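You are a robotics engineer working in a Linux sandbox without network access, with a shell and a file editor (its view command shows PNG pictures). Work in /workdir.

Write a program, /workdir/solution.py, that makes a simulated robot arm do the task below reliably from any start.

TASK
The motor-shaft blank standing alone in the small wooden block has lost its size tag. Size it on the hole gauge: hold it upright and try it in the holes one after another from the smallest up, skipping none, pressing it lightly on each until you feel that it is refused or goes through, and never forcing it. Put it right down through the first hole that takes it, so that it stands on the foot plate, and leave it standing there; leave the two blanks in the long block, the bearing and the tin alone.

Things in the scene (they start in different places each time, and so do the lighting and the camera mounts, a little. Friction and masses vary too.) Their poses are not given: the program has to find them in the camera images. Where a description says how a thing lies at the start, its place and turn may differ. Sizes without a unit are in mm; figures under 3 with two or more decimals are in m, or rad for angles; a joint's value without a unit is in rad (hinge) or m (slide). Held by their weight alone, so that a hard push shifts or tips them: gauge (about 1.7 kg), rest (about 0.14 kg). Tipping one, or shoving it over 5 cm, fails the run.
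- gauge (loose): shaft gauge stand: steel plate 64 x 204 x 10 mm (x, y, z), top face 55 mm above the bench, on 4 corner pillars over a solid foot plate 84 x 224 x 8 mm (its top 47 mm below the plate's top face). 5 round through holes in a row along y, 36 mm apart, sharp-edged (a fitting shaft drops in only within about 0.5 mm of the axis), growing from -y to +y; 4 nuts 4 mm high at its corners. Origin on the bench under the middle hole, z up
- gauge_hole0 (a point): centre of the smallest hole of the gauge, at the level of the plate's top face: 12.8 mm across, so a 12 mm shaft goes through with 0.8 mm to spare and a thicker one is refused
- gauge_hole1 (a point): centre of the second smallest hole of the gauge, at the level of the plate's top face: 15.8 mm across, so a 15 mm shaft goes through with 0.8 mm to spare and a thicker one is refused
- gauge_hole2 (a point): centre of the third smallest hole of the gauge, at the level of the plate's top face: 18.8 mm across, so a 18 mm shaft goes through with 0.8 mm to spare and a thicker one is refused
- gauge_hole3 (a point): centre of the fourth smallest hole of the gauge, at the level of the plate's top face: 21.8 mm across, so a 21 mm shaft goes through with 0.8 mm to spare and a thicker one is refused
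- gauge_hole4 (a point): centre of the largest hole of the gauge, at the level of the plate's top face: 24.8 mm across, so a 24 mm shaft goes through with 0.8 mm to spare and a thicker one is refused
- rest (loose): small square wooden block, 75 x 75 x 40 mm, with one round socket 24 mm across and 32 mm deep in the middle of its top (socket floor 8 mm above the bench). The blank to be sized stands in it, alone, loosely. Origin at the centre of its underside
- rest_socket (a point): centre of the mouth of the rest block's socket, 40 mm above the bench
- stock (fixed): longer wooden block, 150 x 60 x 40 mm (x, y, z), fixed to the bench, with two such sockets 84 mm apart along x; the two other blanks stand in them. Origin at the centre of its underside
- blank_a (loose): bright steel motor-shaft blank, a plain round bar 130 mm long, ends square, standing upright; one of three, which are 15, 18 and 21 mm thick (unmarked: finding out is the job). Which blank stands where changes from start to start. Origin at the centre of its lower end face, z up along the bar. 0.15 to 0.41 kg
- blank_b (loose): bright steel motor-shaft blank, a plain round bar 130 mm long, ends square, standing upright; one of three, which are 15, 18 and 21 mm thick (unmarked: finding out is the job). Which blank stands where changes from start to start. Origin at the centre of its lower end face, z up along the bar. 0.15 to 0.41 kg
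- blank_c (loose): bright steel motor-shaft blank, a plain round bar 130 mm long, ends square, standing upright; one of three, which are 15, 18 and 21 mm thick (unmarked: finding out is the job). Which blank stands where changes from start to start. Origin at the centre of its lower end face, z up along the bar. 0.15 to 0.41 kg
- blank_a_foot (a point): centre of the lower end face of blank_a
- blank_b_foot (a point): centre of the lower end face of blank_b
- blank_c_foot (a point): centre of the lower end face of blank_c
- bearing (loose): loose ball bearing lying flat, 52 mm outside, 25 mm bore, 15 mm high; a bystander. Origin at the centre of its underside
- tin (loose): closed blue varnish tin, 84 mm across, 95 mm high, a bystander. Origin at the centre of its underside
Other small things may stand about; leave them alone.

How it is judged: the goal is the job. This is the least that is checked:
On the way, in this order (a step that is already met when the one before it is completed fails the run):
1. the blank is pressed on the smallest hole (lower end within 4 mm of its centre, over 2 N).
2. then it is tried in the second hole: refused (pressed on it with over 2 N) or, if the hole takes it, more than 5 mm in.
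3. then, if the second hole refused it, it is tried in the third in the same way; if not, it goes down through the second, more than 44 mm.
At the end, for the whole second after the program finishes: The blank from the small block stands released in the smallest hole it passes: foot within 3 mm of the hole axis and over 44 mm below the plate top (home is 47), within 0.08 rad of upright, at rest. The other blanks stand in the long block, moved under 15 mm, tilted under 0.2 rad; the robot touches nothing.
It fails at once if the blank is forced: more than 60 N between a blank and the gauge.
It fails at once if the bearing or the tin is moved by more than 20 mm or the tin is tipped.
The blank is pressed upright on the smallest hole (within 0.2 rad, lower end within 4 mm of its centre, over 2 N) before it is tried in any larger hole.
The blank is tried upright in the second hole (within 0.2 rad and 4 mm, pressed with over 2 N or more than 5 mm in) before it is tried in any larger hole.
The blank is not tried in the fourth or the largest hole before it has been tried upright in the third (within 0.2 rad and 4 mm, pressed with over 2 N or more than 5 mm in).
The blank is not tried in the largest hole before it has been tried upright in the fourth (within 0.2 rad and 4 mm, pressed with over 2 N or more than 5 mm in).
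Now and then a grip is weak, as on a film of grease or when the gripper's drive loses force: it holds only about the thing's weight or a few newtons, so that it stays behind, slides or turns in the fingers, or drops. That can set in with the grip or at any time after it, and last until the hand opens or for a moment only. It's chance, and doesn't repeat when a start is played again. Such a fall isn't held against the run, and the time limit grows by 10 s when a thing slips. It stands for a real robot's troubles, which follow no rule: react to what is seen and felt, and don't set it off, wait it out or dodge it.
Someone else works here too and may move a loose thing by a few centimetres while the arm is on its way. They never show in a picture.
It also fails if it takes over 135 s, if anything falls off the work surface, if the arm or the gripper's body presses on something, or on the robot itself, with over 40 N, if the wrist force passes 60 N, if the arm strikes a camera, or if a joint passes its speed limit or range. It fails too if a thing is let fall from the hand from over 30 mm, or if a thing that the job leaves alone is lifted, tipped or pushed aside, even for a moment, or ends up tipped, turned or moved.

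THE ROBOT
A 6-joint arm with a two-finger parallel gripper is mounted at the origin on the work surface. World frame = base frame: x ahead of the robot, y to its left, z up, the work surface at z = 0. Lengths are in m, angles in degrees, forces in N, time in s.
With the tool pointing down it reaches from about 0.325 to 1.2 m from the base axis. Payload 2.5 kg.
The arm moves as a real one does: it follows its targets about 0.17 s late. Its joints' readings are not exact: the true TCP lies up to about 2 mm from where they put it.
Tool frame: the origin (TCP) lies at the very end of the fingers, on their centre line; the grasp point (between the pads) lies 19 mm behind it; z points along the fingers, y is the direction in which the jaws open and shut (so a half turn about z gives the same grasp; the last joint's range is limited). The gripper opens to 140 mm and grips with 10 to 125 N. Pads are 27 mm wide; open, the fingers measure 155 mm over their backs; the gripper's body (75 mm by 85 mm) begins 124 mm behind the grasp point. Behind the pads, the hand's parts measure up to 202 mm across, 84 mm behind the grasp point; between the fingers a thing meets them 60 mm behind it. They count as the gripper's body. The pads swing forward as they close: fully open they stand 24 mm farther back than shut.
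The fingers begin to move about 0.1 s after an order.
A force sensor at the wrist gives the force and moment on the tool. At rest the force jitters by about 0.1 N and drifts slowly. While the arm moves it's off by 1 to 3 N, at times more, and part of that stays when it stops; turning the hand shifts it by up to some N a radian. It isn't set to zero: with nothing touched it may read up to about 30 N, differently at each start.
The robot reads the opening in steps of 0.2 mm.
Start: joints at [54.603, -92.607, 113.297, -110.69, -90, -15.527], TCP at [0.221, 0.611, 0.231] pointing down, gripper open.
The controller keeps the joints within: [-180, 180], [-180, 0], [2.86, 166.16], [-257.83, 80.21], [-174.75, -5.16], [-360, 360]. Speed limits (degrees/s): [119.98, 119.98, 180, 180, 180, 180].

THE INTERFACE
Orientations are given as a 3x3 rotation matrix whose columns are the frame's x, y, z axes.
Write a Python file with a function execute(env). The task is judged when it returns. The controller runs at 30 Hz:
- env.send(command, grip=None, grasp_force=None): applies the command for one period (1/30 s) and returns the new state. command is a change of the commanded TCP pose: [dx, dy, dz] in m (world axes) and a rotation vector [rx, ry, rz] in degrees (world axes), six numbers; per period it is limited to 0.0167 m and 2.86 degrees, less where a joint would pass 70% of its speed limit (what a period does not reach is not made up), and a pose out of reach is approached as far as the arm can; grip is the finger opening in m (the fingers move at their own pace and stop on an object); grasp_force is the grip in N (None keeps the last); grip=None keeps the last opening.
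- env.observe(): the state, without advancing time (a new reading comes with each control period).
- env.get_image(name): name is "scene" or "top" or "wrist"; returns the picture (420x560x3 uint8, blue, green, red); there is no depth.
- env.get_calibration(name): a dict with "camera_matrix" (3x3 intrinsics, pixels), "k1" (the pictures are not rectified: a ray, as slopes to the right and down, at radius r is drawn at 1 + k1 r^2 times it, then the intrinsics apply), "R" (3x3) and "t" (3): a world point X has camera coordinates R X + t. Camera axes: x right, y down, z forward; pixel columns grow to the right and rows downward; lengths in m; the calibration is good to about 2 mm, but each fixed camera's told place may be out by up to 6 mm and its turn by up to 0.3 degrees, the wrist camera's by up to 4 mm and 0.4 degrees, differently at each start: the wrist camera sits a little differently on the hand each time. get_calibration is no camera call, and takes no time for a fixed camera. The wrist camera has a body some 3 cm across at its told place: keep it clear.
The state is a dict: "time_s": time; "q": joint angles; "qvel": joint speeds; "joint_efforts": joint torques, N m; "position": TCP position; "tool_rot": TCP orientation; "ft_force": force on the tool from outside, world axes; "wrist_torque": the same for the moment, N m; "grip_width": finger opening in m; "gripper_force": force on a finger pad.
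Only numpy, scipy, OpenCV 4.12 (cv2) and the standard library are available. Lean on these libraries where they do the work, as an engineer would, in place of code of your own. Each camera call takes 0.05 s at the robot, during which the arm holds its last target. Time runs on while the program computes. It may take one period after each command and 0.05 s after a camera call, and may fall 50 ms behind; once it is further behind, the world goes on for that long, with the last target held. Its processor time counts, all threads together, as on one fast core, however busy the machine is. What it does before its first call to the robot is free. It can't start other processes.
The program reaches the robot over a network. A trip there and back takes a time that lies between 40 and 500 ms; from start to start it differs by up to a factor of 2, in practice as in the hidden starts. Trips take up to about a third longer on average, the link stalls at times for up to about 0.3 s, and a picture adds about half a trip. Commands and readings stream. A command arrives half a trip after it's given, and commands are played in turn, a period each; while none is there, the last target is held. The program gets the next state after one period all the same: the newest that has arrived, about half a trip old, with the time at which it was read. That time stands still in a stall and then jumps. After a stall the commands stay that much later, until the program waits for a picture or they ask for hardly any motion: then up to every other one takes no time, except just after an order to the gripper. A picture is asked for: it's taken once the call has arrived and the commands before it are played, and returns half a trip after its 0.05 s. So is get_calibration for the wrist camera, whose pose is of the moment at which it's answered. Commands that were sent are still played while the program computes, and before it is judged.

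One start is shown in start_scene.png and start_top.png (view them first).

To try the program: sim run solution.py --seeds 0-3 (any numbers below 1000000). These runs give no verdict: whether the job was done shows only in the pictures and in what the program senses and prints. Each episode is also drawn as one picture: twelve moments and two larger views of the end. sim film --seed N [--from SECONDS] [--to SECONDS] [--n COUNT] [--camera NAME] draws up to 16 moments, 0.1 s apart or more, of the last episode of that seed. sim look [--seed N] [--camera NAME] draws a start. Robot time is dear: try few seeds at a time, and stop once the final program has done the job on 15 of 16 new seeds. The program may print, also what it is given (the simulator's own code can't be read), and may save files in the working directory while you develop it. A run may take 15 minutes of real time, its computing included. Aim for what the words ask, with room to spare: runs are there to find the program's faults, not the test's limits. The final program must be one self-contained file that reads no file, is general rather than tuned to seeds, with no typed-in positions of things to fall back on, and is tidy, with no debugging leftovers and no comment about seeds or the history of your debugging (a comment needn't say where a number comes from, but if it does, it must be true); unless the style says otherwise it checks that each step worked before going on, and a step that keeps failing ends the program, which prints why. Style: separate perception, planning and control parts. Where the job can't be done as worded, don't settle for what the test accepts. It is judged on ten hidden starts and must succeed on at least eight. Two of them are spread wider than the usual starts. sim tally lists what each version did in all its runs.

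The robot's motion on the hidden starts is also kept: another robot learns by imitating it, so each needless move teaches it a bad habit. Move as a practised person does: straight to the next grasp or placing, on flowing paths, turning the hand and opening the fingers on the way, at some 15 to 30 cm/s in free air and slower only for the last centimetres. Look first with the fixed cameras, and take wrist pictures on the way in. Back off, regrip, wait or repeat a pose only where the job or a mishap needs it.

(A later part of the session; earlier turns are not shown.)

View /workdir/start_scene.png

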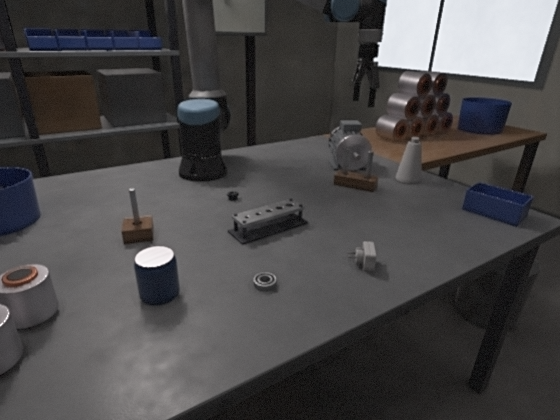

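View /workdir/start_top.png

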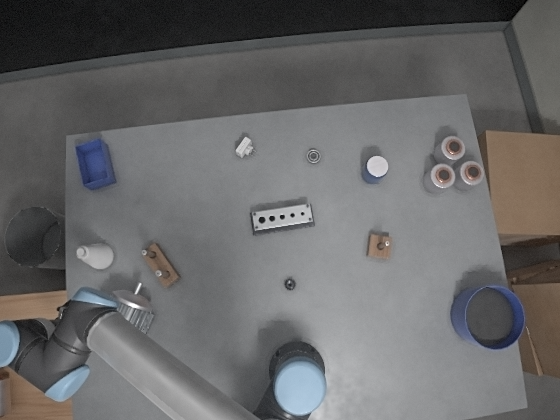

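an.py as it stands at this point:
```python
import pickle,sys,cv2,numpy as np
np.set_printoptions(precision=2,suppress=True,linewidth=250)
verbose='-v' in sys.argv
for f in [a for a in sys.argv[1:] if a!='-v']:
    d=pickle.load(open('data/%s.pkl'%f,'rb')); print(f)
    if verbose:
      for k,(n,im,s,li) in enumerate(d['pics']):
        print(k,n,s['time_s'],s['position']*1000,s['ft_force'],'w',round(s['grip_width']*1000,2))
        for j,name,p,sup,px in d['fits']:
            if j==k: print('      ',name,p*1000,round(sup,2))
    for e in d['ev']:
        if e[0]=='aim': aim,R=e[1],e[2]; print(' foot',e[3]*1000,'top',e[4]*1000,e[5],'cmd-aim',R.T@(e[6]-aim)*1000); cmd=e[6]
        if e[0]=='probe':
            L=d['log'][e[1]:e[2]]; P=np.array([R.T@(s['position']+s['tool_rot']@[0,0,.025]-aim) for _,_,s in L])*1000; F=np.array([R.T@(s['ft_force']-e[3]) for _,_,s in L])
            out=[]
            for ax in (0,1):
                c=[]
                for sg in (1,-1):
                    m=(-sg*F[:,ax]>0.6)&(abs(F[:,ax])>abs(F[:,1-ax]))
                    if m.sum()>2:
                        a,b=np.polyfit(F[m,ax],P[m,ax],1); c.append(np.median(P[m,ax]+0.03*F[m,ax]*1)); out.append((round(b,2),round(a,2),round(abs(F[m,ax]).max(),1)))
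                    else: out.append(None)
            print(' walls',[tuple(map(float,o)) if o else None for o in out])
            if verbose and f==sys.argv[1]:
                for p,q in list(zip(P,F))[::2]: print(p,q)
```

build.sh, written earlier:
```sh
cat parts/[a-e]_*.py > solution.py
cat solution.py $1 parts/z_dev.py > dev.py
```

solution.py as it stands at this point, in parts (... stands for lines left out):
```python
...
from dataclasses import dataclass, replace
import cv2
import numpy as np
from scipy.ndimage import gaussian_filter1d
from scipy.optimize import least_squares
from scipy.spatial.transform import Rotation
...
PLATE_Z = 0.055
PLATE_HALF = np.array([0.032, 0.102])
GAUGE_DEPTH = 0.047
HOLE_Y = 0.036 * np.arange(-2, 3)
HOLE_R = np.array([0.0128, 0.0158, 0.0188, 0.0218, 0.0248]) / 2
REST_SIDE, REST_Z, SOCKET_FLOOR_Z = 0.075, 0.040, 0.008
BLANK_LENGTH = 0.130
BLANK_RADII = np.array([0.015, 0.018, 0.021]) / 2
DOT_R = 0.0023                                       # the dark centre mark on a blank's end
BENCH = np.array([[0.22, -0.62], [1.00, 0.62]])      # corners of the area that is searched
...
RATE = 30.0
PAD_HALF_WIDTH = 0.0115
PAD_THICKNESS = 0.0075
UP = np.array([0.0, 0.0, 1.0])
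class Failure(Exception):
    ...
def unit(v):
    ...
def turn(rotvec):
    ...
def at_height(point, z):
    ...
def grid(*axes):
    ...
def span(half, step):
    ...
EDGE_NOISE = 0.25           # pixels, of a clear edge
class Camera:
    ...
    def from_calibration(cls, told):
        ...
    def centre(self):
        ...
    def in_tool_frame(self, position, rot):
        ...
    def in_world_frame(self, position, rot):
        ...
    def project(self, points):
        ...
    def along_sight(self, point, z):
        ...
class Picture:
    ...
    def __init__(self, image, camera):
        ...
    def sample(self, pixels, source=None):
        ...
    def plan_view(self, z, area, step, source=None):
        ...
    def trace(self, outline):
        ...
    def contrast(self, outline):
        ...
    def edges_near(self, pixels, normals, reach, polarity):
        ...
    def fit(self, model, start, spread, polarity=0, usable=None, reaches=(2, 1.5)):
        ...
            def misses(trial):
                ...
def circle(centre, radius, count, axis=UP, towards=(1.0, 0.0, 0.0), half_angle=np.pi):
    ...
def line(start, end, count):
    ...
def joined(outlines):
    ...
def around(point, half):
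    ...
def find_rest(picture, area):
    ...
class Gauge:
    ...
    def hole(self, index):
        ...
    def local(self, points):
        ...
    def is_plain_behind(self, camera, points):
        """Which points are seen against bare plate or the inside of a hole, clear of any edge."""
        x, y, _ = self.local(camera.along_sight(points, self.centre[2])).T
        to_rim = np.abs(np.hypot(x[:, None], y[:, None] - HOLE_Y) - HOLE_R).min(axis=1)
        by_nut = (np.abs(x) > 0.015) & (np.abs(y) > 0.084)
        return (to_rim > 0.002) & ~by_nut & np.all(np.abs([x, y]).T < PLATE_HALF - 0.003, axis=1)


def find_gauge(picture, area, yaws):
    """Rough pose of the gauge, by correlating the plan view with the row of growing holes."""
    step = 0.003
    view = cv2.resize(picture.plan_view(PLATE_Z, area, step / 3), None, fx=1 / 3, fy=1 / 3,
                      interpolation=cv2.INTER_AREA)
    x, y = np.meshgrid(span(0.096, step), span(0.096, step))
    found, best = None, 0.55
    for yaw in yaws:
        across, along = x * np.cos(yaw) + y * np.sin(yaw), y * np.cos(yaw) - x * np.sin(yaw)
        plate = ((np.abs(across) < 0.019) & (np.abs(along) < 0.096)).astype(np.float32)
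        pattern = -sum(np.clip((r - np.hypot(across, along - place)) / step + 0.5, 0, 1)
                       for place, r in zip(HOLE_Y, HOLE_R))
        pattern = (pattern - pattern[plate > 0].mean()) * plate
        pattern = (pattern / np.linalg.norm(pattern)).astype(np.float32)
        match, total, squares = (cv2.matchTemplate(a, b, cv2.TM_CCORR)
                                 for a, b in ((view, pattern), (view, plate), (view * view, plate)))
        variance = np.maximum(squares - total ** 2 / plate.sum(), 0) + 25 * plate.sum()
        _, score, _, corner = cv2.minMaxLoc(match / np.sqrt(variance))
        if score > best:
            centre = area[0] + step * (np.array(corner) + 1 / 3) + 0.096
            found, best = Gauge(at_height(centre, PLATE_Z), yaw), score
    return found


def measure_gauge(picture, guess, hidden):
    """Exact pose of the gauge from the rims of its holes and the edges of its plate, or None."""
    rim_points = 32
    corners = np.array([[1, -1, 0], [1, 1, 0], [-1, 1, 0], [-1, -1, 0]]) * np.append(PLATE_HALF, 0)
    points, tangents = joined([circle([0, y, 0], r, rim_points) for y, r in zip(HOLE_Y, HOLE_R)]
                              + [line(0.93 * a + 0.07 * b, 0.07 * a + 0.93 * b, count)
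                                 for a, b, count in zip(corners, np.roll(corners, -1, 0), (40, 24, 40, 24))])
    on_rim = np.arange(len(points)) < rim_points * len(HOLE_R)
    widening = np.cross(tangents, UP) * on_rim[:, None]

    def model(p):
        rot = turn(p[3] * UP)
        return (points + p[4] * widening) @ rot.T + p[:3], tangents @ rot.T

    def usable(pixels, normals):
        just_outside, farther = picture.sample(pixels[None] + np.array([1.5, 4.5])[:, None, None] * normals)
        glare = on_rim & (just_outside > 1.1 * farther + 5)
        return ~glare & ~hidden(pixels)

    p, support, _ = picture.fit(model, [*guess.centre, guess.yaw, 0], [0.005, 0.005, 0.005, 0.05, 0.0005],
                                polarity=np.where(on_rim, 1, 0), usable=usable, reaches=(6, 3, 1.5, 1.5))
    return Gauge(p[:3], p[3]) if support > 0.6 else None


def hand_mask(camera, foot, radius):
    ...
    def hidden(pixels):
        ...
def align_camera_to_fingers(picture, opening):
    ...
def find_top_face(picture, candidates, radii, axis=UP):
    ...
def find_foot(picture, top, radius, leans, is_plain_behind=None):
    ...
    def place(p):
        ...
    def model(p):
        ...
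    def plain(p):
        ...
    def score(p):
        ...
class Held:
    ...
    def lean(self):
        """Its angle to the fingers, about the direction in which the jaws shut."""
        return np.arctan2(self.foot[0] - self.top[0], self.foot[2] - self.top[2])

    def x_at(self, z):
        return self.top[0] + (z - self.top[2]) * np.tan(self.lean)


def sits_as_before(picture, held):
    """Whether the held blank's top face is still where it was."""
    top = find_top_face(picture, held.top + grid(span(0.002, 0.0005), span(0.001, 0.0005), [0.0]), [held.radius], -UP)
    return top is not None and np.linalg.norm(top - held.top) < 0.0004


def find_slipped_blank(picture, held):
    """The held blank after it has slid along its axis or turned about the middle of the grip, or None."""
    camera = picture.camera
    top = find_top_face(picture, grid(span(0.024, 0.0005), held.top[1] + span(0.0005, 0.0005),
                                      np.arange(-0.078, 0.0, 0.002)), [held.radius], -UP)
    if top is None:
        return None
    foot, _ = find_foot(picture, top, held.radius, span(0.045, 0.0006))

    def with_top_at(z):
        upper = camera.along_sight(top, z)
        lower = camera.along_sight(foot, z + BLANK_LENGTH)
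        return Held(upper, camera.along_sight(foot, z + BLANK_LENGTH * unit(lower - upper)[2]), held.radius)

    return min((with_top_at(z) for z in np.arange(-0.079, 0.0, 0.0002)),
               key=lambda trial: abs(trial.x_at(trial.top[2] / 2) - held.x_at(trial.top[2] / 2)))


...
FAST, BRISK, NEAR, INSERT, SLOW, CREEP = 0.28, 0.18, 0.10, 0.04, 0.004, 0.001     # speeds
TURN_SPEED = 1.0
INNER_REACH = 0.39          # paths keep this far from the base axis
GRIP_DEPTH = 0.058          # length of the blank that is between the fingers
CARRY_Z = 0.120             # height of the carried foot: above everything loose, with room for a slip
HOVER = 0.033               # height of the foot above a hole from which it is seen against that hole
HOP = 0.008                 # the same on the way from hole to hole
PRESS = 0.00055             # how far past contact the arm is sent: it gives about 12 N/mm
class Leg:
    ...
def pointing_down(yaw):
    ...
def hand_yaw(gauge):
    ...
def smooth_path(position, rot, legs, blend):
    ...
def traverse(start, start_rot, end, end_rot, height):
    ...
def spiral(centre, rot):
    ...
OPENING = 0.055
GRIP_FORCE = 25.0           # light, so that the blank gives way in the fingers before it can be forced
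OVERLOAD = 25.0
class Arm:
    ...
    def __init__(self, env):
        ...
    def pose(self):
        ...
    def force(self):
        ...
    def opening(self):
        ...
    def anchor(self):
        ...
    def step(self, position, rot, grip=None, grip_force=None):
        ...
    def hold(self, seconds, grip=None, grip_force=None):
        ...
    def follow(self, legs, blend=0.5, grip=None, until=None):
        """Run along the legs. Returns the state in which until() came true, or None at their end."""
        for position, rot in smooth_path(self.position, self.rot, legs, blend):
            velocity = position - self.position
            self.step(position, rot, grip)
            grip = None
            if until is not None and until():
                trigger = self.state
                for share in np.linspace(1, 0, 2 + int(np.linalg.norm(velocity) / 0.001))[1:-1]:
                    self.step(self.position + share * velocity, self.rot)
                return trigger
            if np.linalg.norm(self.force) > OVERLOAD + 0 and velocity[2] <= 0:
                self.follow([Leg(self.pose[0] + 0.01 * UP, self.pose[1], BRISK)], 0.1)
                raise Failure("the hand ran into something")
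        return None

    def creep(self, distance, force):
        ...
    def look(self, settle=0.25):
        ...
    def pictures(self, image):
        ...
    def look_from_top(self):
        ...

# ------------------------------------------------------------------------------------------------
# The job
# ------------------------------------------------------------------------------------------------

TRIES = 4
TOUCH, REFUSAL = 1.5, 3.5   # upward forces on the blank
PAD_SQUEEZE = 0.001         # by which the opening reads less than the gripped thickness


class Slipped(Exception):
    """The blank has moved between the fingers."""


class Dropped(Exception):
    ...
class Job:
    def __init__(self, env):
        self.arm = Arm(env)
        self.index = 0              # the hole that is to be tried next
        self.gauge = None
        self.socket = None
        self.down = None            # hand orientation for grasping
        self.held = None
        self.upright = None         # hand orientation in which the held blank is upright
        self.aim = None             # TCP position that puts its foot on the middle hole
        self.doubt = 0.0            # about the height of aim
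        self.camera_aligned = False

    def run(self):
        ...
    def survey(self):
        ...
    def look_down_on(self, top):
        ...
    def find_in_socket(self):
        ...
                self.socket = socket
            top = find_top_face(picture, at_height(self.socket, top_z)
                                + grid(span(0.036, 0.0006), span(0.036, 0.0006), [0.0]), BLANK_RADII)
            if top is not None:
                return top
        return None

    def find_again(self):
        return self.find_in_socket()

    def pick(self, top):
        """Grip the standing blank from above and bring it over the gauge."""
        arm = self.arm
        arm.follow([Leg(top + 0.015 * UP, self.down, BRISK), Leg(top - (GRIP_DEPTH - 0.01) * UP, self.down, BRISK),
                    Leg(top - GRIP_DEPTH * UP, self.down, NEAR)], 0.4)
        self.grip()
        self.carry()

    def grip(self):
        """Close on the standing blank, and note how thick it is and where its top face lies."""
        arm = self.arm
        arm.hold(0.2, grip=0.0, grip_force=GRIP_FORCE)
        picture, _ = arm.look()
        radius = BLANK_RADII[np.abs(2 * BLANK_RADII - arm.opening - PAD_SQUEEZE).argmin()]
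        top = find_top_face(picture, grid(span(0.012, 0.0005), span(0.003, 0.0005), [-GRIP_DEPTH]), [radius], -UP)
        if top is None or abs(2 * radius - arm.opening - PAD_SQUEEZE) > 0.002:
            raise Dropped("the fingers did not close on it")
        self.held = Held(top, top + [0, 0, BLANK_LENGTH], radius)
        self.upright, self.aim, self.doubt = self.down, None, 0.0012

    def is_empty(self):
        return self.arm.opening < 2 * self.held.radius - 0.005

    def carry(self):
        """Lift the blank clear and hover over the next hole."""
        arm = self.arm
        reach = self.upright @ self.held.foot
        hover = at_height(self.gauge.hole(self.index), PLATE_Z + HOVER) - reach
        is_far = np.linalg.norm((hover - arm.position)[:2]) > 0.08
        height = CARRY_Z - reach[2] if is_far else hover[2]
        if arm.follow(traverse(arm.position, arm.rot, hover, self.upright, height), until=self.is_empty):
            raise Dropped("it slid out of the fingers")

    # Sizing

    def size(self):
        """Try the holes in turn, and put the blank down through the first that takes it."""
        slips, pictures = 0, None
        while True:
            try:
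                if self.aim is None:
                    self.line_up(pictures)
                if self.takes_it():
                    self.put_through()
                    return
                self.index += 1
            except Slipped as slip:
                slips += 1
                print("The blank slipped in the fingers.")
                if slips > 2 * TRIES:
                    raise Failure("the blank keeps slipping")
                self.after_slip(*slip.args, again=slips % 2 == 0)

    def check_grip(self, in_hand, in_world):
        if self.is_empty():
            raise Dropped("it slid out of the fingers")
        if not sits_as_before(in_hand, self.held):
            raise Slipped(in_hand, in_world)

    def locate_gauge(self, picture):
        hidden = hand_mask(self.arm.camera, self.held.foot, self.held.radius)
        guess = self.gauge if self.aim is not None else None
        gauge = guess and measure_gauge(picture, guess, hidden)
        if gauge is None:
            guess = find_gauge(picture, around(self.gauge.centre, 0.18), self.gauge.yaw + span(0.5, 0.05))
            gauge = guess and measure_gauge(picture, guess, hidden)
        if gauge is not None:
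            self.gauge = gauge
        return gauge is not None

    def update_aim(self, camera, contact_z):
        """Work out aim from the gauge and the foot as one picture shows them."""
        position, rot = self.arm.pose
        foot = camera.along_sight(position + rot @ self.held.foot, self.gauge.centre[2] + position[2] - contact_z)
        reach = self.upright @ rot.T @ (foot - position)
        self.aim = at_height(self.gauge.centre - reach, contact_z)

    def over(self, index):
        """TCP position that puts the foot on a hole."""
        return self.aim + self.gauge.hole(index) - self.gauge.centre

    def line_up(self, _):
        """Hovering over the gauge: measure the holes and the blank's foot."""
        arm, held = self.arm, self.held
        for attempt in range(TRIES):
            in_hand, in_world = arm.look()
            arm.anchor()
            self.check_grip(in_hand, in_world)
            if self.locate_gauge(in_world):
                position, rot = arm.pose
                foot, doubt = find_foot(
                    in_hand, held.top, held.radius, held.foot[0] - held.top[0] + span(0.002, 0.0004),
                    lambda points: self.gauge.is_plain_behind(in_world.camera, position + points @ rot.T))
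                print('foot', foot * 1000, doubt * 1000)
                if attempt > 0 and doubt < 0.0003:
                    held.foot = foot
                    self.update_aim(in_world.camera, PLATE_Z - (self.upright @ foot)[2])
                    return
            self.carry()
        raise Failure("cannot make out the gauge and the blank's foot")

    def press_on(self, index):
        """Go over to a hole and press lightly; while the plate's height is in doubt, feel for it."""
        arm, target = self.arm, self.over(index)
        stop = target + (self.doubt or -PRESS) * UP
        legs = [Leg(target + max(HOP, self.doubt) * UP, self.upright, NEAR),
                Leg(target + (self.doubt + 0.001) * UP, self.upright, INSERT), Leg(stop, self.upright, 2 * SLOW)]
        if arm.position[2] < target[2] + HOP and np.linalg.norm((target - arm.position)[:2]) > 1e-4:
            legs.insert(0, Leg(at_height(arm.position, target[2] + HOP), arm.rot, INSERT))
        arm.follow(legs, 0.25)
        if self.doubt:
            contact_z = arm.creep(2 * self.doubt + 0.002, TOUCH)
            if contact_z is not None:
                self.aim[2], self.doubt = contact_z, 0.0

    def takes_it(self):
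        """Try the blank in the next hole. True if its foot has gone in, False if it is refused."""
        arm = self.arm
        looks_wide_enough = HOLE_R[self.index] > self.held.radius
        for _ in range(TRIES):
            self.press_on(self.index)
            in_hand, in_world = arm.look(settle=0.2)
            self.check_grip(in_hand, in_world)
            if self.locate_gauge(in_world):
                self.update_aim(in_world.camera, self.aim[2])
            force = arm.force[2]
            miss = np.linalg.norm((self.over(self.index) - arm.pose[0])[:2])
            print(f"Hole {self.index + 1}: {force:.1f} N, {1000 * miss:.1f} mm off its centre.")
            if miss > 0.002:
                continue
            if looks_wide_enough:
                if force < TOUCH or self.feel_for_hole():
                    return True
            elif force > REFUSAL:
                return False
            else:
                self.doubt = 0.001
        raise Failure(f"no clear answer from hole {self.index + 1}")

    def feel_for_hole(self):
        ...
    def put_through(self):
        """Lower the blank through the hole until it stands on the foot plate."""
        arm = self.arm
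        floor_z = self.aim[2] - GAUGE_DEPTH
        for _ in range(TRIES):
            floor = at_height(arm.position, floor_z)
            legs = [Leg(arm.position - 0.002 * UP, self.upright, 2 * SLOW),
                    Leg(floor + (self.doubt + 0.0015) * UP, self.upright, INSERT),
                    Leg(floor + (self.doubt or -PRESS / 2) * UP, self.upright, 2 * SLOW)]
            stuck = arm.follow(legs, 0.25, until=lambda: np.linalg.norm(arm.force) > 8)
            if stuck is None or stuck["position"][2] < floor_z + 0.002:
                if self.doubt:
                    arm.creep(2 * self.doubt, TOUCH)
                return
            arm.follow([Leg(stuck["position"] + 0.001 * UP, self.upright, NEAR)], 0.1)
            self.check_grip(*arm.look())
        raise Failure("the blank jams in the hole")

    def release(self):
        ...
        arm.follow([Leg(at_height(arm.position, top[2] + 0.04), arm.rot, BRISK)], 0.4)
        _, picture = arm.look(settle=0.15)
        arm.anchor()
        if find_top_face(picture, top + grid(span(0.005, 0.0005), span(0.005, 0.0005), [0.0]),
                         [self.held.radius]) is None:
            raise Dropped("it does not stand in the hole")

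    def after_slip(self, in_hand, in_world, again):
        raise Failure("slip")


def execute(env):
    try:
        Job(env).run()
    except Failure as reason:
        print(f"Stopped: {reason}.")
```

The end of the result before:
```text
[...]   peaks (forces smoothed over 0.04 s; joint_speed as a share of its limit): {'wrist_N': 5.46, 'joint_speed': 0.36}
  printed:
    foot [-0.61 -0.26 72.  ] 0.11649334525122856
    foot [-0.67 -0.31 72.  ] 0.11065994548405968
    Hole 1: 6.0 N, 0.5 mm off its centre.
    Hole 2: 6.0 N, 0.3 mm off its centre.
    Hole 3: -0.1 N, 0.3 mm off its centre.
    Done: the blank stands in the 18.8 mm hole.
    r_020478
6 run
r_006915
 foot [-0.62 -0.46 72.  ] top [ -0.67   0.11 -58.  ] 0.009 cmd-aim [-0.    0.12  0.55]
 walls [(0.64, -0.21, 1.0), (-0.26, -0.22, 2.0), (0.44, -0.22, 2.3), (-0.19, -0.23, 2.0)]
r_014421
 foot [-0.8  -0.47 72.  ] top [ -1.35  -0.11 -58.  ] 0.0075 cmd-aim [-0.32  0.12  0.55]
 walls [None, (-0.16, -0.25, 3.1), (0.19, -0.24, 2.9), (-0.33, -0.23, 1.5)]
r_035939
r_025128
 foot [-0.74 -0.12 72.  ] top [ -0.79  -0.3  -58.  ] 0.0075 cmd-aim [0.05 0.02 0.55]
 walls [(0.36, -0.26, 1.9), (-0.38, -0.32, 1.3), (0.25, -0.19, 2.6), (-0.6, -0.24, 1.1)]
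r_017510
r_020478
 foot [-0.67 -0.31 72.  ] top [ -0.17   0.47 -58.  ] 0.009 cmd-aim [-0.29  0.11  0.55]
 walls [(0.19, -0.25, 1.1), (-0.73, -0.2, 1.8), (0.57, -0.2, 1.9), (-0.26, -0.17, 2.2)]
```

```bash
cd /workdir; python3 an.py -v r_035939 r_017510; python3 -c "
import pickle,cv2,numpy as np
T=[]
for f,ks in (('r_035939',(2,3)),('r_017510',(3,4))):
    d=pickle.load(open('data/%s.pkl'%f,'rb')); r=[]
    for k in ks:
        S=3;o=np.array([100,130]);v=cv2.resize(d['pics'][k][1][130:330,100:400],None,fx=S,fy=S,interpolation=cv2.INTER_CUBIC)
        for j,n,p,s,px in d['fits']:
            if j==k:
                for q in px[::2]: cv2.circle(v,tuple(np.round((q-o+.5)*S-.5).astype(int).tolist()),1,(0,0,255),-1)
        r.append(v)
    T.append(np.hstack(r))
cv2.imwrite('v.png',np.vstack(T))"
```

View /workdir/v.png

```text
r_035939
0 top 0.8667 [220.97 611.33 231.23] [ 2.04 -7.1   0.79] w 139.92
1 wrist 6.025 [ 570.24 -208.57  183.09] [ 1.93 -7.88  0.87] w 54.96
       align_camera_to_fingers [ 0.1  -0.94  0.    0.06  0.08] 0.94
       find_top_face [ 584.58 -212.7     2.36    0.08    0.08] 1.0
2 wrist 8.225 [ 584.62 -212.77   79.94] [ 1.93 -8.    1.31] w 14.88
       find_top_face [-0.49 -0.04  2.53  0.07  0.07] 0.88
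3 wrist 11.7833 [479.35 117.41 159.74] [ 2.07 -8.18 -1.13] w 13.97
       find_top_face [ 0.64 -0.03  2.48  0.06  0.06] 1.0
r_017510
0 top 0.8333 [220.96 611.3  231.18] [-3.99 -2.67 -5.64] w 139.92
1 wrist 5.8583 [ 452.12 -253.69  183.14] [-4.48 -3.29 -5.83] w 54.96
       align_camera_to_fingers [1.24 1.74 0.   0.07 0.07] 0.98
       find_top_face [ 458.7  -259.13    2.44    0.11    0.09] 1.0
2 wrist 7.925 [ 458.85 -259.31   80.07] [-5.22 -2.35 -1.7 ] w 17.18
       find_top_face [-1.2  -0.06  2.5   0.07  0.07] 1.0
3 wrist 10.8917 [ 660.   -146.21  159.64] [-4.63 -3.29 -7.94] w 17.18
       find_top_face [-1.24 -0.06  2.52  0.08  0.08] 1.0
4 wrist 12.375 [ 660.15 -146.24  160.03] [-4.6  -3.4  -8.05] w 17.18
       find_top_face [-1.26 -0.02  2.5   0.07  0.07] 1.0
5 wrist 13.825 [ 660.17 -146.26  160.  ] [-4.75 -3.43 -8.15] w 17.18
       find_top_face [-1.26 -0.04  2.48  0.08  0.08] 1.0
6 wrist 15.225 [ 660.14 -146.25  159.98] [-4.67 -3.46 -8.08] w 17.18
       find_top_face [-1.27 -0.04  2.49  0.08  0.07] 1.0
```

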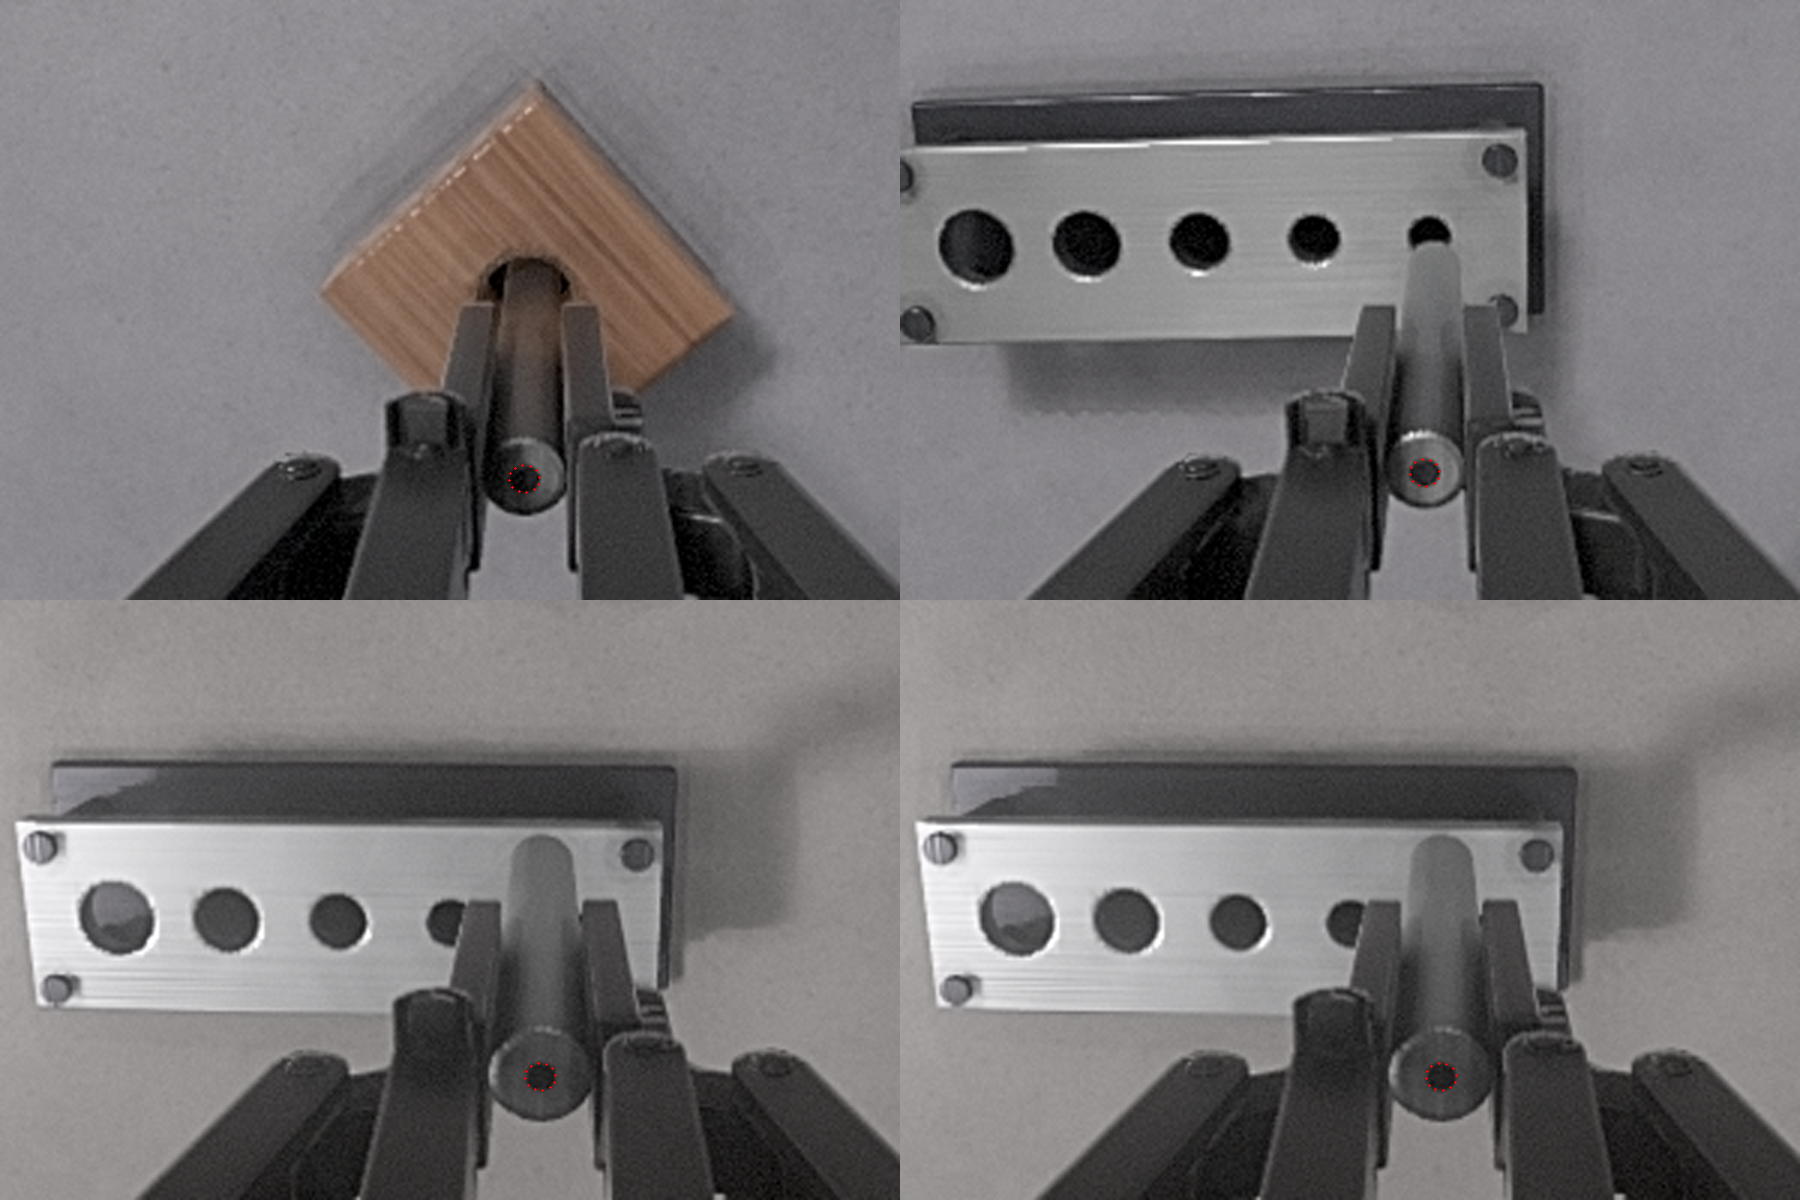

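```bash
cd /workdir; python3 -c "
import pickle,numpy as np
np.set_printoptions(precision=2,suppress=True)
d=pickle.load(open('data/r_035939.pkl','rb'))
for c,g,s in d['log'][::2]:
    if 7<s['time_s']<11: print(round(s['time_s'],2),g,s['position']*1000,s['ft_force'],round(s['grip_width']*1000,2),round(s['gripper_force'],2))
print(d['pics'][2][2])
"; sim tally
```

```text
7.05 None [ 582.4  -212.26  147.92] [ 0.91 -7.44  1.75] 54.96 0.0
7.12 None [ 583.52 -212.55  137.33] [ 1.56 -8.07  1.13] 54.96 0.0
7.17 None [ 584.11 -212.73  129.2 ] [ 2.   -8.44  0.76] 54.96 0.0
7.23 None [ 584.52 -212.86  118.04] [ 1.23 -8.3   1.73] 54.96 0.0
7.3 None [ 584.59 -212.83  107.12] [ 2.39 -8.24  1.23] 54.96 0.0
7.39 None [ 584.59 -212.79   94.54] [ 1.95 -7.87 -0.92] 54.96 0.0
7.46 None [ 584.45 -212.7    88.07] [ 1.79 -8.29 -0.39] 54.96 0.0
7.53 None [ 584.38 -212.65   83.92] [ 1.74 -8.23  0.21] 54.96 0.0
7.59 None [ 584.41 -212.65   81.74] [ 2.   -7.85  0.63] 54.96 0.0
8.29 None [ 584.65 -212.81   79.99] [ 1.93 -8.17  1.22] 14.88 5.2
8.39 None [ 584.63 -212.8    79.96] [ 1.79 -7.94  1.31] 14.88 5.2
8.46 None [ 584.63 -212.78   79.97] [ 1.94 -8.06  1.31] 14.88 5.2
8.49 None [ 584.64 -212.73   79.95] [ 1.87 -7.98  1.27] 14.88 5.2
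8.56 None [ 584.61 -212.8    79.95] [ 1.95 -8.05  1.29] 14.88 5.2
8.62 None [ 584.64 -212.81   79.97] [ 1.89 -7.95  1.31] 14.88 5.2
8.74 None [ 584.6  -212.79   79.97] [ 1.99 -8.09  0.47] 14.88 5.17
8.8 None [ 584.55 -212.74   80.08] [ 1.77 -8.25  0.11] 14.88 5.14
8.87 None [ 584.47 -212.71   80.85] [ 2.12 -8.17 -0.29] 14.88 5.06
8.93 None [ 584.4  -212.64   83.03] [ 1.91 -8.11 -1.91] 13.97 29.63
9.0 None [ 584.26 -212.53   87.16] [ 2.29 -7.5  -2.46] 13.97 29.63
9.07 None [ 584.25 -212.54   93.82] [ 1.71 -7.65 -2.29] 13.97 29.63
9.12 None [ 584.34 -212.6   101.51] [ 2.33 -8.5  -2.91] 13.97 29.63
9.19 None [ 584.44 -212.65  111.74] [ 2.73 -7.67 -2.2 ] 13.97 29.63
9.26 None [ 584.53 -212.72  122.92] [ 2.32 -8.06 -3.05] 13.97 29.63
9.32 None [ 584.64 -212.79  134.4 ] [ 2.67 -8.1  -0.35] 13.97 29.63
9.39 None [ 584.76 -212.84  144.36] [ 1.77 -7.61 -1.48] 13.97 29.63
9.46 None [ 584.53 -212.42  154.08] [ 1.39 -8.86 -2.31] 13.97 29.63
9.51 None [ 584.26 -211.6   161.64] [ 2.44 -9.21 -0.87] 13.97 29.63
9.55 None [ 583.85 -210.16  167.77] [ 2.84 -8.25 -0.24] 13.97 29.63
9.62 None [ 582.51 -205.68  176.48] [ 1.96 -8.42  0.1 ] 13.97 29.63
9.65 None [ 581.45 -202.2   180.11] [ 2.21 -9.13 -0.15] 13.97 29.63
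9.69 None [ 579.69 -196.57  183.79] [ 2.5  -9.02 -0.36] 13.97 29.63
9.76 None [ 575.98 -184.71  187.79] [ 2.54 -9.32 -1.33] 13.97 29.63
9.91 None [ 564.93 -149.61  191.24] [ 2.93 -8.71 -1.01] 13.97 29.63
9.94 None [ 562.21 -141.05  191.44] [ 2.52 -9.61 -0.48] 13.97 29.63
10.01 None [ 556.71 -123.62  191.72] [ 2.35 -6.88 -0.74] 13.97 29.63
10.07 None [ 551.11 -105.97  191.81] [ 1.29 -7.66 -2.23] 13.97 29.63
10.21 None [539.85 -70.5  191.89] [ 1.3  -7.66 -1.62] 13.97 29.63
10.25 None [536.32 -59.38 191.88] [ 2.01 -7.32 -1.69] 13.97 29.63
10.32 None [530.68 -41.61 191.88] [ 1.25 -7.18 -2.03] 13.97 29.63
10.38 None [525.01 -23.82 191.84] [ 1.08 -8.72 -0.43] 13.97 29.63
10.42 None [522.2  -14.92 191.85] [ 1.09 -8.69 -0.12] 13.97 29.63
10.48 None [516.6    2.82 191.88] [ 2.08 -9.22 -1.21] 13.97 29.63
10.59 None [507.4   31.65 191.77] [ 2.17 -7.88  0.33] 13.97 29.63
10.66 None [501.88  48.97 191.36] [ 0.94 -6.63  0.29] 13.97 29.63
10.74 None [495.5   69.05 189.64] [ 0.92 -6.82  0.1 ] 13.97 29.64
10.81 None [491.04  82.93 186.53] [ 0.29 -6.28 -0.41] 13.97 29.65
10.85 None [488.62  90.06 183.92] [ 0.57 -6.38  0.24] 13.97 29.65
10.92 None [485.6   99.21 178.99] [ 1.66 -6.87 -1.18] 13.97 29.65
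10.97 None [483.48 105.36 174.  ] [ 2.35 -7.02 -1.92] 13.97 29.65
{'time_s': 8.225, 'q': array([ -36.24,  -87.34,  125.52, -128.19,  -90.  ,  -24.24]), 'qvel': array([ 0.02,  0.08, -0.01,  0.03, -0.03,  0.01]), 'joint_efforts': array([  0.04, -42.41, -38.02,  -4.19,   0.03,   0.01]), 'position': array([ 0.58, -0.21,  0.08]), 'tool_rot': array([[ 0.98, -0.21,  0.  ],
       [-0.21, -0.98, -0.  ],
       [ 0.  ,  0.  , -1.  ]]), 'ft_force': array([ 1.93, -8.  ,  1.31]), 'wrist_torque': array([-0.19, -0.07, -0.1 ]), 'gripper_force': 5.21304152905941, 'grip_width': 0.014885}
version 1, probe.py: 1 runs, on seeds 0; peak wrist force 0 N, highest fall 0 mm, largest shift of a thing to be left alone 0 mm
version 2, explore.py: 2 runs, on seeds 0-1; peak wrist force 25 N, highest fall 0 mm, largest shift of a thing to be left alone 0 mm
version 3, dev.py: 3 runs, on seeds 2-4; peak wrist force 8 N, highest fall 0 mm, largest shift of a thing to be left alone 0 mm
version 4, dev.py: 6 runs, on seeds 5-10; peak wrist force 7 N, highest fall 0 mm, largest shift of a thing to be left alone 0 mm
The program as it stands hasn't run.
```

```bash
cd /workdir; cat > ed.py <<'E'
def sub(f,a,b):
    s=open(f).read(); assert a in s,a; open(f,'w').write(s.replace(a,b))
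def between(f,a,b,new):
    s=open(f).read(); i=s.index(a); j=s.index(b,i) if b else len(s); open(f,'w').write(s[:i]+new+s[j:])
H,P,L,C,J=['parts/%s.py'%n for n in ('a_head','b_perc','c_plan','d_ctrl','e_job')]
E
python3 - <<'E'
from ed import *
between(P,'def find_gauge','    x, y = np.meshgrid(span(0.096','''def find_gauge(picture, area, yaws, hidden=None):
    """Rough pose of the gauge, by correlating the plan view with the row of growing holes."""
    step = 0.003
    view = cv2.resize(picture.plan_view(PLATE_Z, area, step / 3), None, fx=1 / 3, fy=1 / 3,
                      interpolation=cv2.INTER_AREA)
    if hidden is not None:
        rows, columns = view.shape
        cells = grid(area[0][0] + step * np.arange(columns), area[0][1] + step * np.arange(rows), [PLATE_Z])
        gaps = hidden(picture.camera.project(cells)).reshape(columns, rows).T
        view[gaps] = cv2.medianBlur(view.astype(np.uint8) * ~gaps, 9).max() * 0.85
''')
E
cat > t2.py <<'E'
exec(open('solution.py').read())
import pickle,glob,time
np.set_printoptions(precision=2,suppress=True,linewidth=250)
def load(f):
    d=pickle.load(open(f,'rb')); c,s=d['cal']['wrist']; cam=Camera.from_calibration(c).in_tool_frame(s['position'],s['tool_rot'])
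    cam=align_camera_to_fingers(Picture(d['pics'][1][1],cam),d['pics'][1][2]['grip_width']); return d,cam
E
cat > t3.py <<'E'
exec(open('t2.py').read())
om=cv2.minMaxLoc; sc=[]
def mm(a): r=om(a); sc.append(r[1]); return r
cv2.minMaxLoc=mm
for f in sorted(glob.glob('data/r_*.pkl')):
    d,cam=load(f); top=Picture(d['pics'][0][1],Camera.from_calibration(d['cal']['top'][0])); sc.clear()
    g=find_gauge(top,BENCH,np.radians(np.arange(0,360,6))); k=int(np.argmax(sc)); print(f,'top %.2f flipped %.2f'%(sc[k],max(np.roll(sc,-k)[25:36])),end=' ')
    _,im,s,_=d['pics'][3]; w=Picture(im,cam.in_world_frame(s['position'],s['tool_rot'])); hid=hand_mask(cam,np.array([0,0,.072]),.009)
    sc.clear(); g0=find_gauge(w,around(g.centre,.18),g.yaw+span(.5,.05),hid); g1=g0 and measure_gauge(w,g0,hid)
    print('wrist %.2f'%max(sc), g1 and ((g1.centre-g.centre)*1000,(g1.centre-g0.centre)*1000), 'rest diff',(d['fits'][1][2][:2]-find_rest(top,BENCH)[:2])*1000)
E
sh build.sh; python3 t3.py
```

```text
data/r_006915.pkl top 0.81 flipped 0.69 wrist 0.71 (array([ 0.56,  0.94, -2.58]), array([-0.44, -0.06, -2.58])) rest diff [ 3.14 -3.93]
data/r_008507.pkl top 0.85 flipped 0.71 wrist 0.87 (array([-15.15,  23.91,   0.43]), array([-1.15, -1.09,  0.43])) rest diff [2.23 2.12]
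data/r_011778.pkl top 0.87 flipped 0.72 wrist 0.70 (array([ 10.29, -10.77,  -1.36]), array([ 0.29,  0.23, -1.36])) rest diff [-2.61 -3.25]
data/r_014421.pkl top 0.91 flipped 0.71 wrist 0.84 (array([3.27, 2.74, 2.32]), array([-0.73, -1.26,  2.32])) rest diff [ 2.22 -0.12]
data/r_017510.pkl top 0.91 flipped 0.72 wrist 0.72 (array([-25.55, -12.26,  -0.27]), array([ 0.45, -1.26, -0.27])) rest diff [-5.2  -7.83]
data/r_020478.pkl top 0.87 flipped 0.68 wrist 0.83 (array([-0.05,  1.64, -3.03]), array([-1.05,  0.64, -3.03])) rest diff [ 1.75 -4.23]
data/r_025128.pkl top 0.92 flipped 0.68 wrist 0.90 (array([ 8.03, 14.55, -0.84]), array([ 1.03,  1.55, -0.84])) rest diff [-0.87  0.1 ]
data/r_030217.pkl top 0.90 flipped 0.70 wrist 0.82 (array([ 2.44,  3.48, -4.13]), array([-1.56,  2.48, -4.13])) rest diff [ 5.52 -2.99]
data/r_035939.pkl top 0.93 flipped 0.70 wrist 0.89 (array([-0.22,  1.32,  0.06]), array([-1.22,  0.32,  0.06])) rest diff [ 2.59 -1.57]
```

```bash
cd /workdir; python3 - <<'E'
from ed import *
sub(P,'''        gaps = hidden(picture.camera.project(cells)).reshape(columns, rows).T
        view[gaps] = cv2.medianBlur(view.astype(np.uint8) * ~gaps, 9).max() * 0.85
''','''        gaps = hidden(picture.camera.project(cells)).reshape(columns, rows).T.astype(np.uint8)
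        view = cv2.inpaint(view.astype(np.uint8), gaps, 4, cv2.INPAINT_TELEA).astype(np.float32)
''')
sub(P,'if support > 0.6 else None','if support > 0.7 else None')
between(P,'def sits_as_before','def find_slipped','''def sits_as_before(picture, held):
    """Whether the held blank's top face is still where it was."""
    top = find_top_face(picture, held.top + grid(span(0.002, 0.0005), span(0.001, 0.0005), [0.0]), [held.radius], -UP)
    return top is not None and np.linalg.norm(top - held.top) < 0.0004


''')
between(J,'    def grip(self)','    def is_empty','''    def grip(self):
        """Close on the standing blank, and note how thick it is and where its top face lies."""
        arm = self.arm
        for _ in range(TRIES):
            arm.hold(0.2, grip=0.0, grip_force=GRIP_FORCE)
            picture, _ = arm.look()
            thickness = arm.opening + PAD_SQUEEZE
            radius = BLANK_RADII[np.abs(2 * BLANK_RADII - thickness).argmin()]
            if abs(2 * radius - thickness) > 0.003:
                raise Dropped("the fingers did not close on it")
            if arm.state["gripper_force"] > GRIP_FORCE / 2:
                break
            print("The grip is weak: closing again.")
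            arm.hold(0.4, grip=2 * radius + LOOSENED)
        else:
            raise Failure("the grip stays weak")
        middle = np.array([0, 0, -GRIP_DEPTH])
        top = find_top_face(picture, middle + grid(span(0.012, 0.0005), span(0.003, 0.0005), [0.0]), [radius], -UP)
        top = middle if top is None else top
        self.held = Held(top, top + [0, 0, BLANK_LENGTH], radius)
        self.upright, self.aim, self.doubt, self.has_entered = self.down, None, 0.0012, False

''')
sub(J,'PAD_SQUEEZE =','LOOSENED = 0.018            # play between blank and fingers when the grip is renewed\nPAD_SQUEEZE =')
sub(J,'        self.camera_aligned = False\n','        self.has_entered = False    # whether the foot is in a hole\n        self.camera_aligned = False\n')
between(J,'    def size(self)','    def update_aim','''    def size(self):
        """Try the holes in turn, and put the blank down through the first that takes it."""
        for slips in range(2 * TRIES):
            try:
                if not self.has_entered:
                    self.line_up()
                    while not self.takes_it():
                        self.index += 1
                self.put_through()
                return
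            except Slipped as slip:
                self.after_slip(*slip.args, is_repeat=slips % 2 == 1)
        raise Failure("the blank keeps slipping")

    def check_grip(self, in_hand, in_world):
        if self.is_empty():
            raise Dropped("it slid out of the fingers")
        if not sits_as_before(in_hand, self.held):
            held = find_slipped_blank(in_hand, self.held)
            if held is None:
                raise Failure("cannot see how the blank sits in the fingers")
            raise Slipped(held, in_world)

    def locate_gauge(self, picture):
        """Measure the gauge, and search for it if it is not where it was last seen."""
        hidden = hand_mask(self.arm.camera, self.held.foot, self.held.radius)
        gauge = measure_gauge(picture, self.gauge, hidden) if self.aim is not None else None
        if gauge is None:
            guess = find_gauge(picture, around(self.gauge.centre, 0.19), self.gauge.yaw + span(0.5, 0.05), hidden)
            gauge = guess and measure_gauge(picture, guess, hidden)
        if gauge is not None:
            self.gauge = gauge
        return gauge is not None

''')
between(J,'    def line_up','    def press_on','''    def line_up(self):
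        """Hovering over the gauge: measure the holes and the blank's foot."""
        arm, held = self.arm, self.held
        for _ in range(TRIES):
            in_hand, in_world = arm.look()
            arm.anchor()
            self.check_grip(in_hand, in_world)
            if not self.locate_gauge(in_world):
                # The hand may hide it.
                arm.follow([Leg(arm.position + 0.02 * UP - 0.04 * self.down[:, 0], arm.rot, NEAR)])
                continue
            position, rot = arm.pose
            foot, doubt = find_foot(
                in_hand, held.top, held.radius, held.foot[0] - held.top[0] + span(0.0024, 0.0004),
                lambda points: self.gauge.is_plain_behind(in_world.camera, position + points @ rot.T))
            is_over_hole = np.linalg.norm((position + rot @ foot - self.gauge.hole(self.index))[:2]) < 0.005
            print('foot', foot * 1000, doubt * 1000, is_over_hole)
            if doubt < (0.0003 if is_over_hole else 0.00012):
                held.foot = foot
                self.update_aim(in_world.camera, PLATE_Z - (self.upright @ foot)[2])
                return
            self.carry()
        raise Failure("cannot make out the gauge and the blank's foot")

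''')
between(J,'    def after_slip','def execute','''    # Mishaps

    def after_slip(self, held, picture, is_repeat):
        """Go on with the blank as it now sits; renew the grip if that is poor or keeps giving way."""
        arm = self.arm
        position, rot = arm.pose
        print(f"The blank slipped by {1000 * (held.top[2] - self.held.top[2]):.0f} mm "
              f"and turned by {np.degrees(held.lean - self.held.lean):.0f} degrees.")
        self.held, self.doubt = held, 0.004
        foot = position + rot @ held.foot
        height = foot[2] - PLATE_Z
        at_its_hole = self.looks_wide_enough(self.index) and \\
            np.linalg.norm((foot - self.gauge.hole(self.index))[:2]) < 0.005
        self.has_entered = at_its_hole and (height < -0.006 or height < 0.004 and arm.force[2] < TOUCH)
        if self.has_entered:
            self.aim = at_height(position, position[2] - height)
            return
        self.upright = self.down @ turn([0, -held.lean, 0]) if abs(held.lean) > 0.02 else self.down
        self.aim = None
        self.locate_gauge(picture)
        if height < 0.004:
            self.regrip(at_height(foot, PLATE_Z))
        elif is_repeat or not 0.03 < -held.top[2] < 0.07:
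            self.regrip(self.gauge.hole(self.index - self.looks_wide_enough(self.index)))
        self.carry()

    def regrip(self, place):
        """Stand the blank upright on the plate, loosen the fingers, and grip it anew."""
        arm = self.arm
        place = at_height(place, PLATE_Z)
        reach = self.upright @ self.held.foot
        height = np.clip((arm.position + arm.rot @ self.held.foot - place)[2], 0, 0.004)
        arm.follow([Leg(place + height * UP - reach, self.upright, INSERT)], 0.3)
        arm.creep(height + 0.002, TOUCH)
        arm.hold(0.4, grip=2 * self.held.radius + LOOSENED)
        arm.follow([Leg(place + (BLANK_LENGTH - GRIP_DEPTH) * UP, self.down, NEAR)], 0.3)
        self.grip()

    def find_again(self):
        self.arm.hold(0.1, grip=OPENING)
        arm = self.arm
        p = arm.position
        arm.follow([Leg(at_height(p, .28), self.down, FAST)]); arm.look(); arm.look_from_top()
        arm.follow([Leg(at_height(p, .14), self.down, FAST)]); arm.look()
        arm.follow(traverse(arm.position, arm.rot, np.array([.3, .45, .28]), self.down, .28)); arm.hold(.3); arm.look_from_top()
        return None


''')
sub(J,'''    def find_again(self):
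        return self.find_in_socket()

''','')
sub(J,'''        looks_wide_enough = HOLE_R[self.index] > self.held.radius
''','')
sub(J,'if looks_wide_enough:','if self.looks_wide_enough(self.index):')
sub(J,'    def takes_it(','''    def looks_wide_enough(self, index):
        """Whether the jaw opening says that the hole should take the blank; a check on what is felt."""
        return bool(HOLE_R[index] > self.held.radius)

    def takes_it(''')
sub(J,'''            legs = [Leg(arm.position - 0.002 * UP, self.upright, 2 * SLOW),
                    Leg(floor + (self.doubt + 0.0015) * UP, self.upright, INSERT),
                    Leg(floor + (self.doubt or -PRESS / 2) * UP, self.upright, 2 * SLOW)]
''','''            stop_z = min(floor_z + (self.doubt or -PRESS / 2), arm.position[2])
            heights = np.clip([arm.position[2] - 0.002, stop_z + 0.002, stop_z], stop_z, arm.position[2])
            legs = [Leg(at_height(arm.position, z), self.upright, speed)
                    for z, speed in zip(heights, (2 * SLOW, INSERT, 2 * SLOW))]
''')
sub(J,'            floor = at_height(arm.position, floor_z)\n','')
sub(C,'OVERLOAD + 0 and','OVERLOAD and')
E
cat > parts/y_drop.py <<'E'

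_st=Arm.step; _n=[0,0]
def _step(self,position,rot,grip=None,grip_force=None):
    if grip==0.0: _n[0]=1; _n[1]=0; self._p0=position.copy()
    if _n[0]==1 and np.linalg.norm((position-self._p0)[:2])>0.07 and not getattr(self,'_done',0):
        _n[1]+=1
        if _n[1]==1: grip=self.opening+0.0015
        if _n[1]==12: grip=0.0; self._done=1
    _st(self,position,rot,grip,grip_force)
Arm.step=_step
E
sh build.sh parts/y_drop.py; python3 t3.py; sim run dev.py --seeds 7,9,11 | tee out.txt
```

```text
data/r_006915.pkl top 0.81 flipped 0.69 wrist 0.70 (array([ 0.56,  0.94, -2.58]), array([-0.44, -0.06, -2.58])) rest diff [ 3.14 -3.93]
data/r_008507.pkl top 0.85 flipped 0.71 wrist 0.87 (array([-15.15,  23.91,   0.43]), array([-1.15, -1.09,  0.43])) rest diff [2.23 2.12]
data/r_011778.pkl top 0.87 flipped 0.72 wrist 0.71 (array([ 10.29, -10.77,  -1.36]), array([ 0.29,  0.23, -1.36])) rest diff [-2.61 -3.25]
data/r_014421.pkl top 0.91 flipped 0.71 wrist 0.84 (array([3.27, 2.74, 2.32]), array([-0.73, -1.26,  2.32])) rest diff [ 2.22 -0.12]
data/r_017510.pkl top 0.91 flipped 0.72 wrist 0.61 (array([-25.55, -12.25,  -0.28]), array([-2.55, -1.25, -0.28])) rest diff [-5.2  -7.83]
data/r_020478.pkl top 0.87 flipped 0.68 wrist 0.84 (array([-0.05,  1.64, -3.03]), array([-1.05,  0.64, -3.03])) rest diff [ 1.75 -4.23]
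data/r_025128.pkl top 0.92 flipped 0.68 wrist 0.90 (array([ 8.03, 14.55, -0.84]), array([ 1.03,  1.55, -0.84])) rest diff [-0.87  0.1 ]
data/r_030217.pkl top 0.90 flipped 0.70 wrist 0.80 (array([ 2.44,  3.48, -4.13]), array([-1.56,  2.48, -4.13])) rest diff [ 5.52 -2.99]
data/r_035939.pkl top 0.93 flipped 0.70 wrist 0.90 (array([-0.22,  1.32,  0.06]), array([-1.22,  0.32,  0.06])) rest diff [ 2.59 -1.57]
seed 7: ran (19.8 s, 0.41 s of it while the program computed)
  peaks (forces smoothed over 0.04 s; joint_speed as a share of its limit): {'wrist_N': 3.95, 'joint_speed': 0.31}
  printed:
    Lost the blank: it slid out of the fingers.
    Stopped: cannot find the blank.
    r_035939
seed 9: ran (20.18 s, 0.33 s of it while the program computed)
  peaks (forces smoothed over 0.04 s; joint_speed as a share of its limit): {'wrist_N': 6.18, 'joint_speed': 0.36}; upsets: ['gauge was moved 22 mm at 10.1 s']
  printed:
    Lost the blank: it slid out of the fingers.
    Stopped: cannot find the blank.
    r_017510
seed 11: ran (22.12 s, 0.42 s of it while the program computed)
  peaks (forces smoothed over 0.04 s; joint_speed as a share of its limit): {'wrist_N': 7.39, 'joint_speed': 0.36}
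  printed:
    Lost the blank: it slid out of the fingers.
    Stopped: cannot find the blank.
    r_021058
seed 7 drawn, picture: /workdir/pics/film_15_7.png
seed 9 drawn, picture: /workdir/pics/film_15_9.png
seed 11 drawn, picture: /workdir/pics/film_15_11.png
3 run
```

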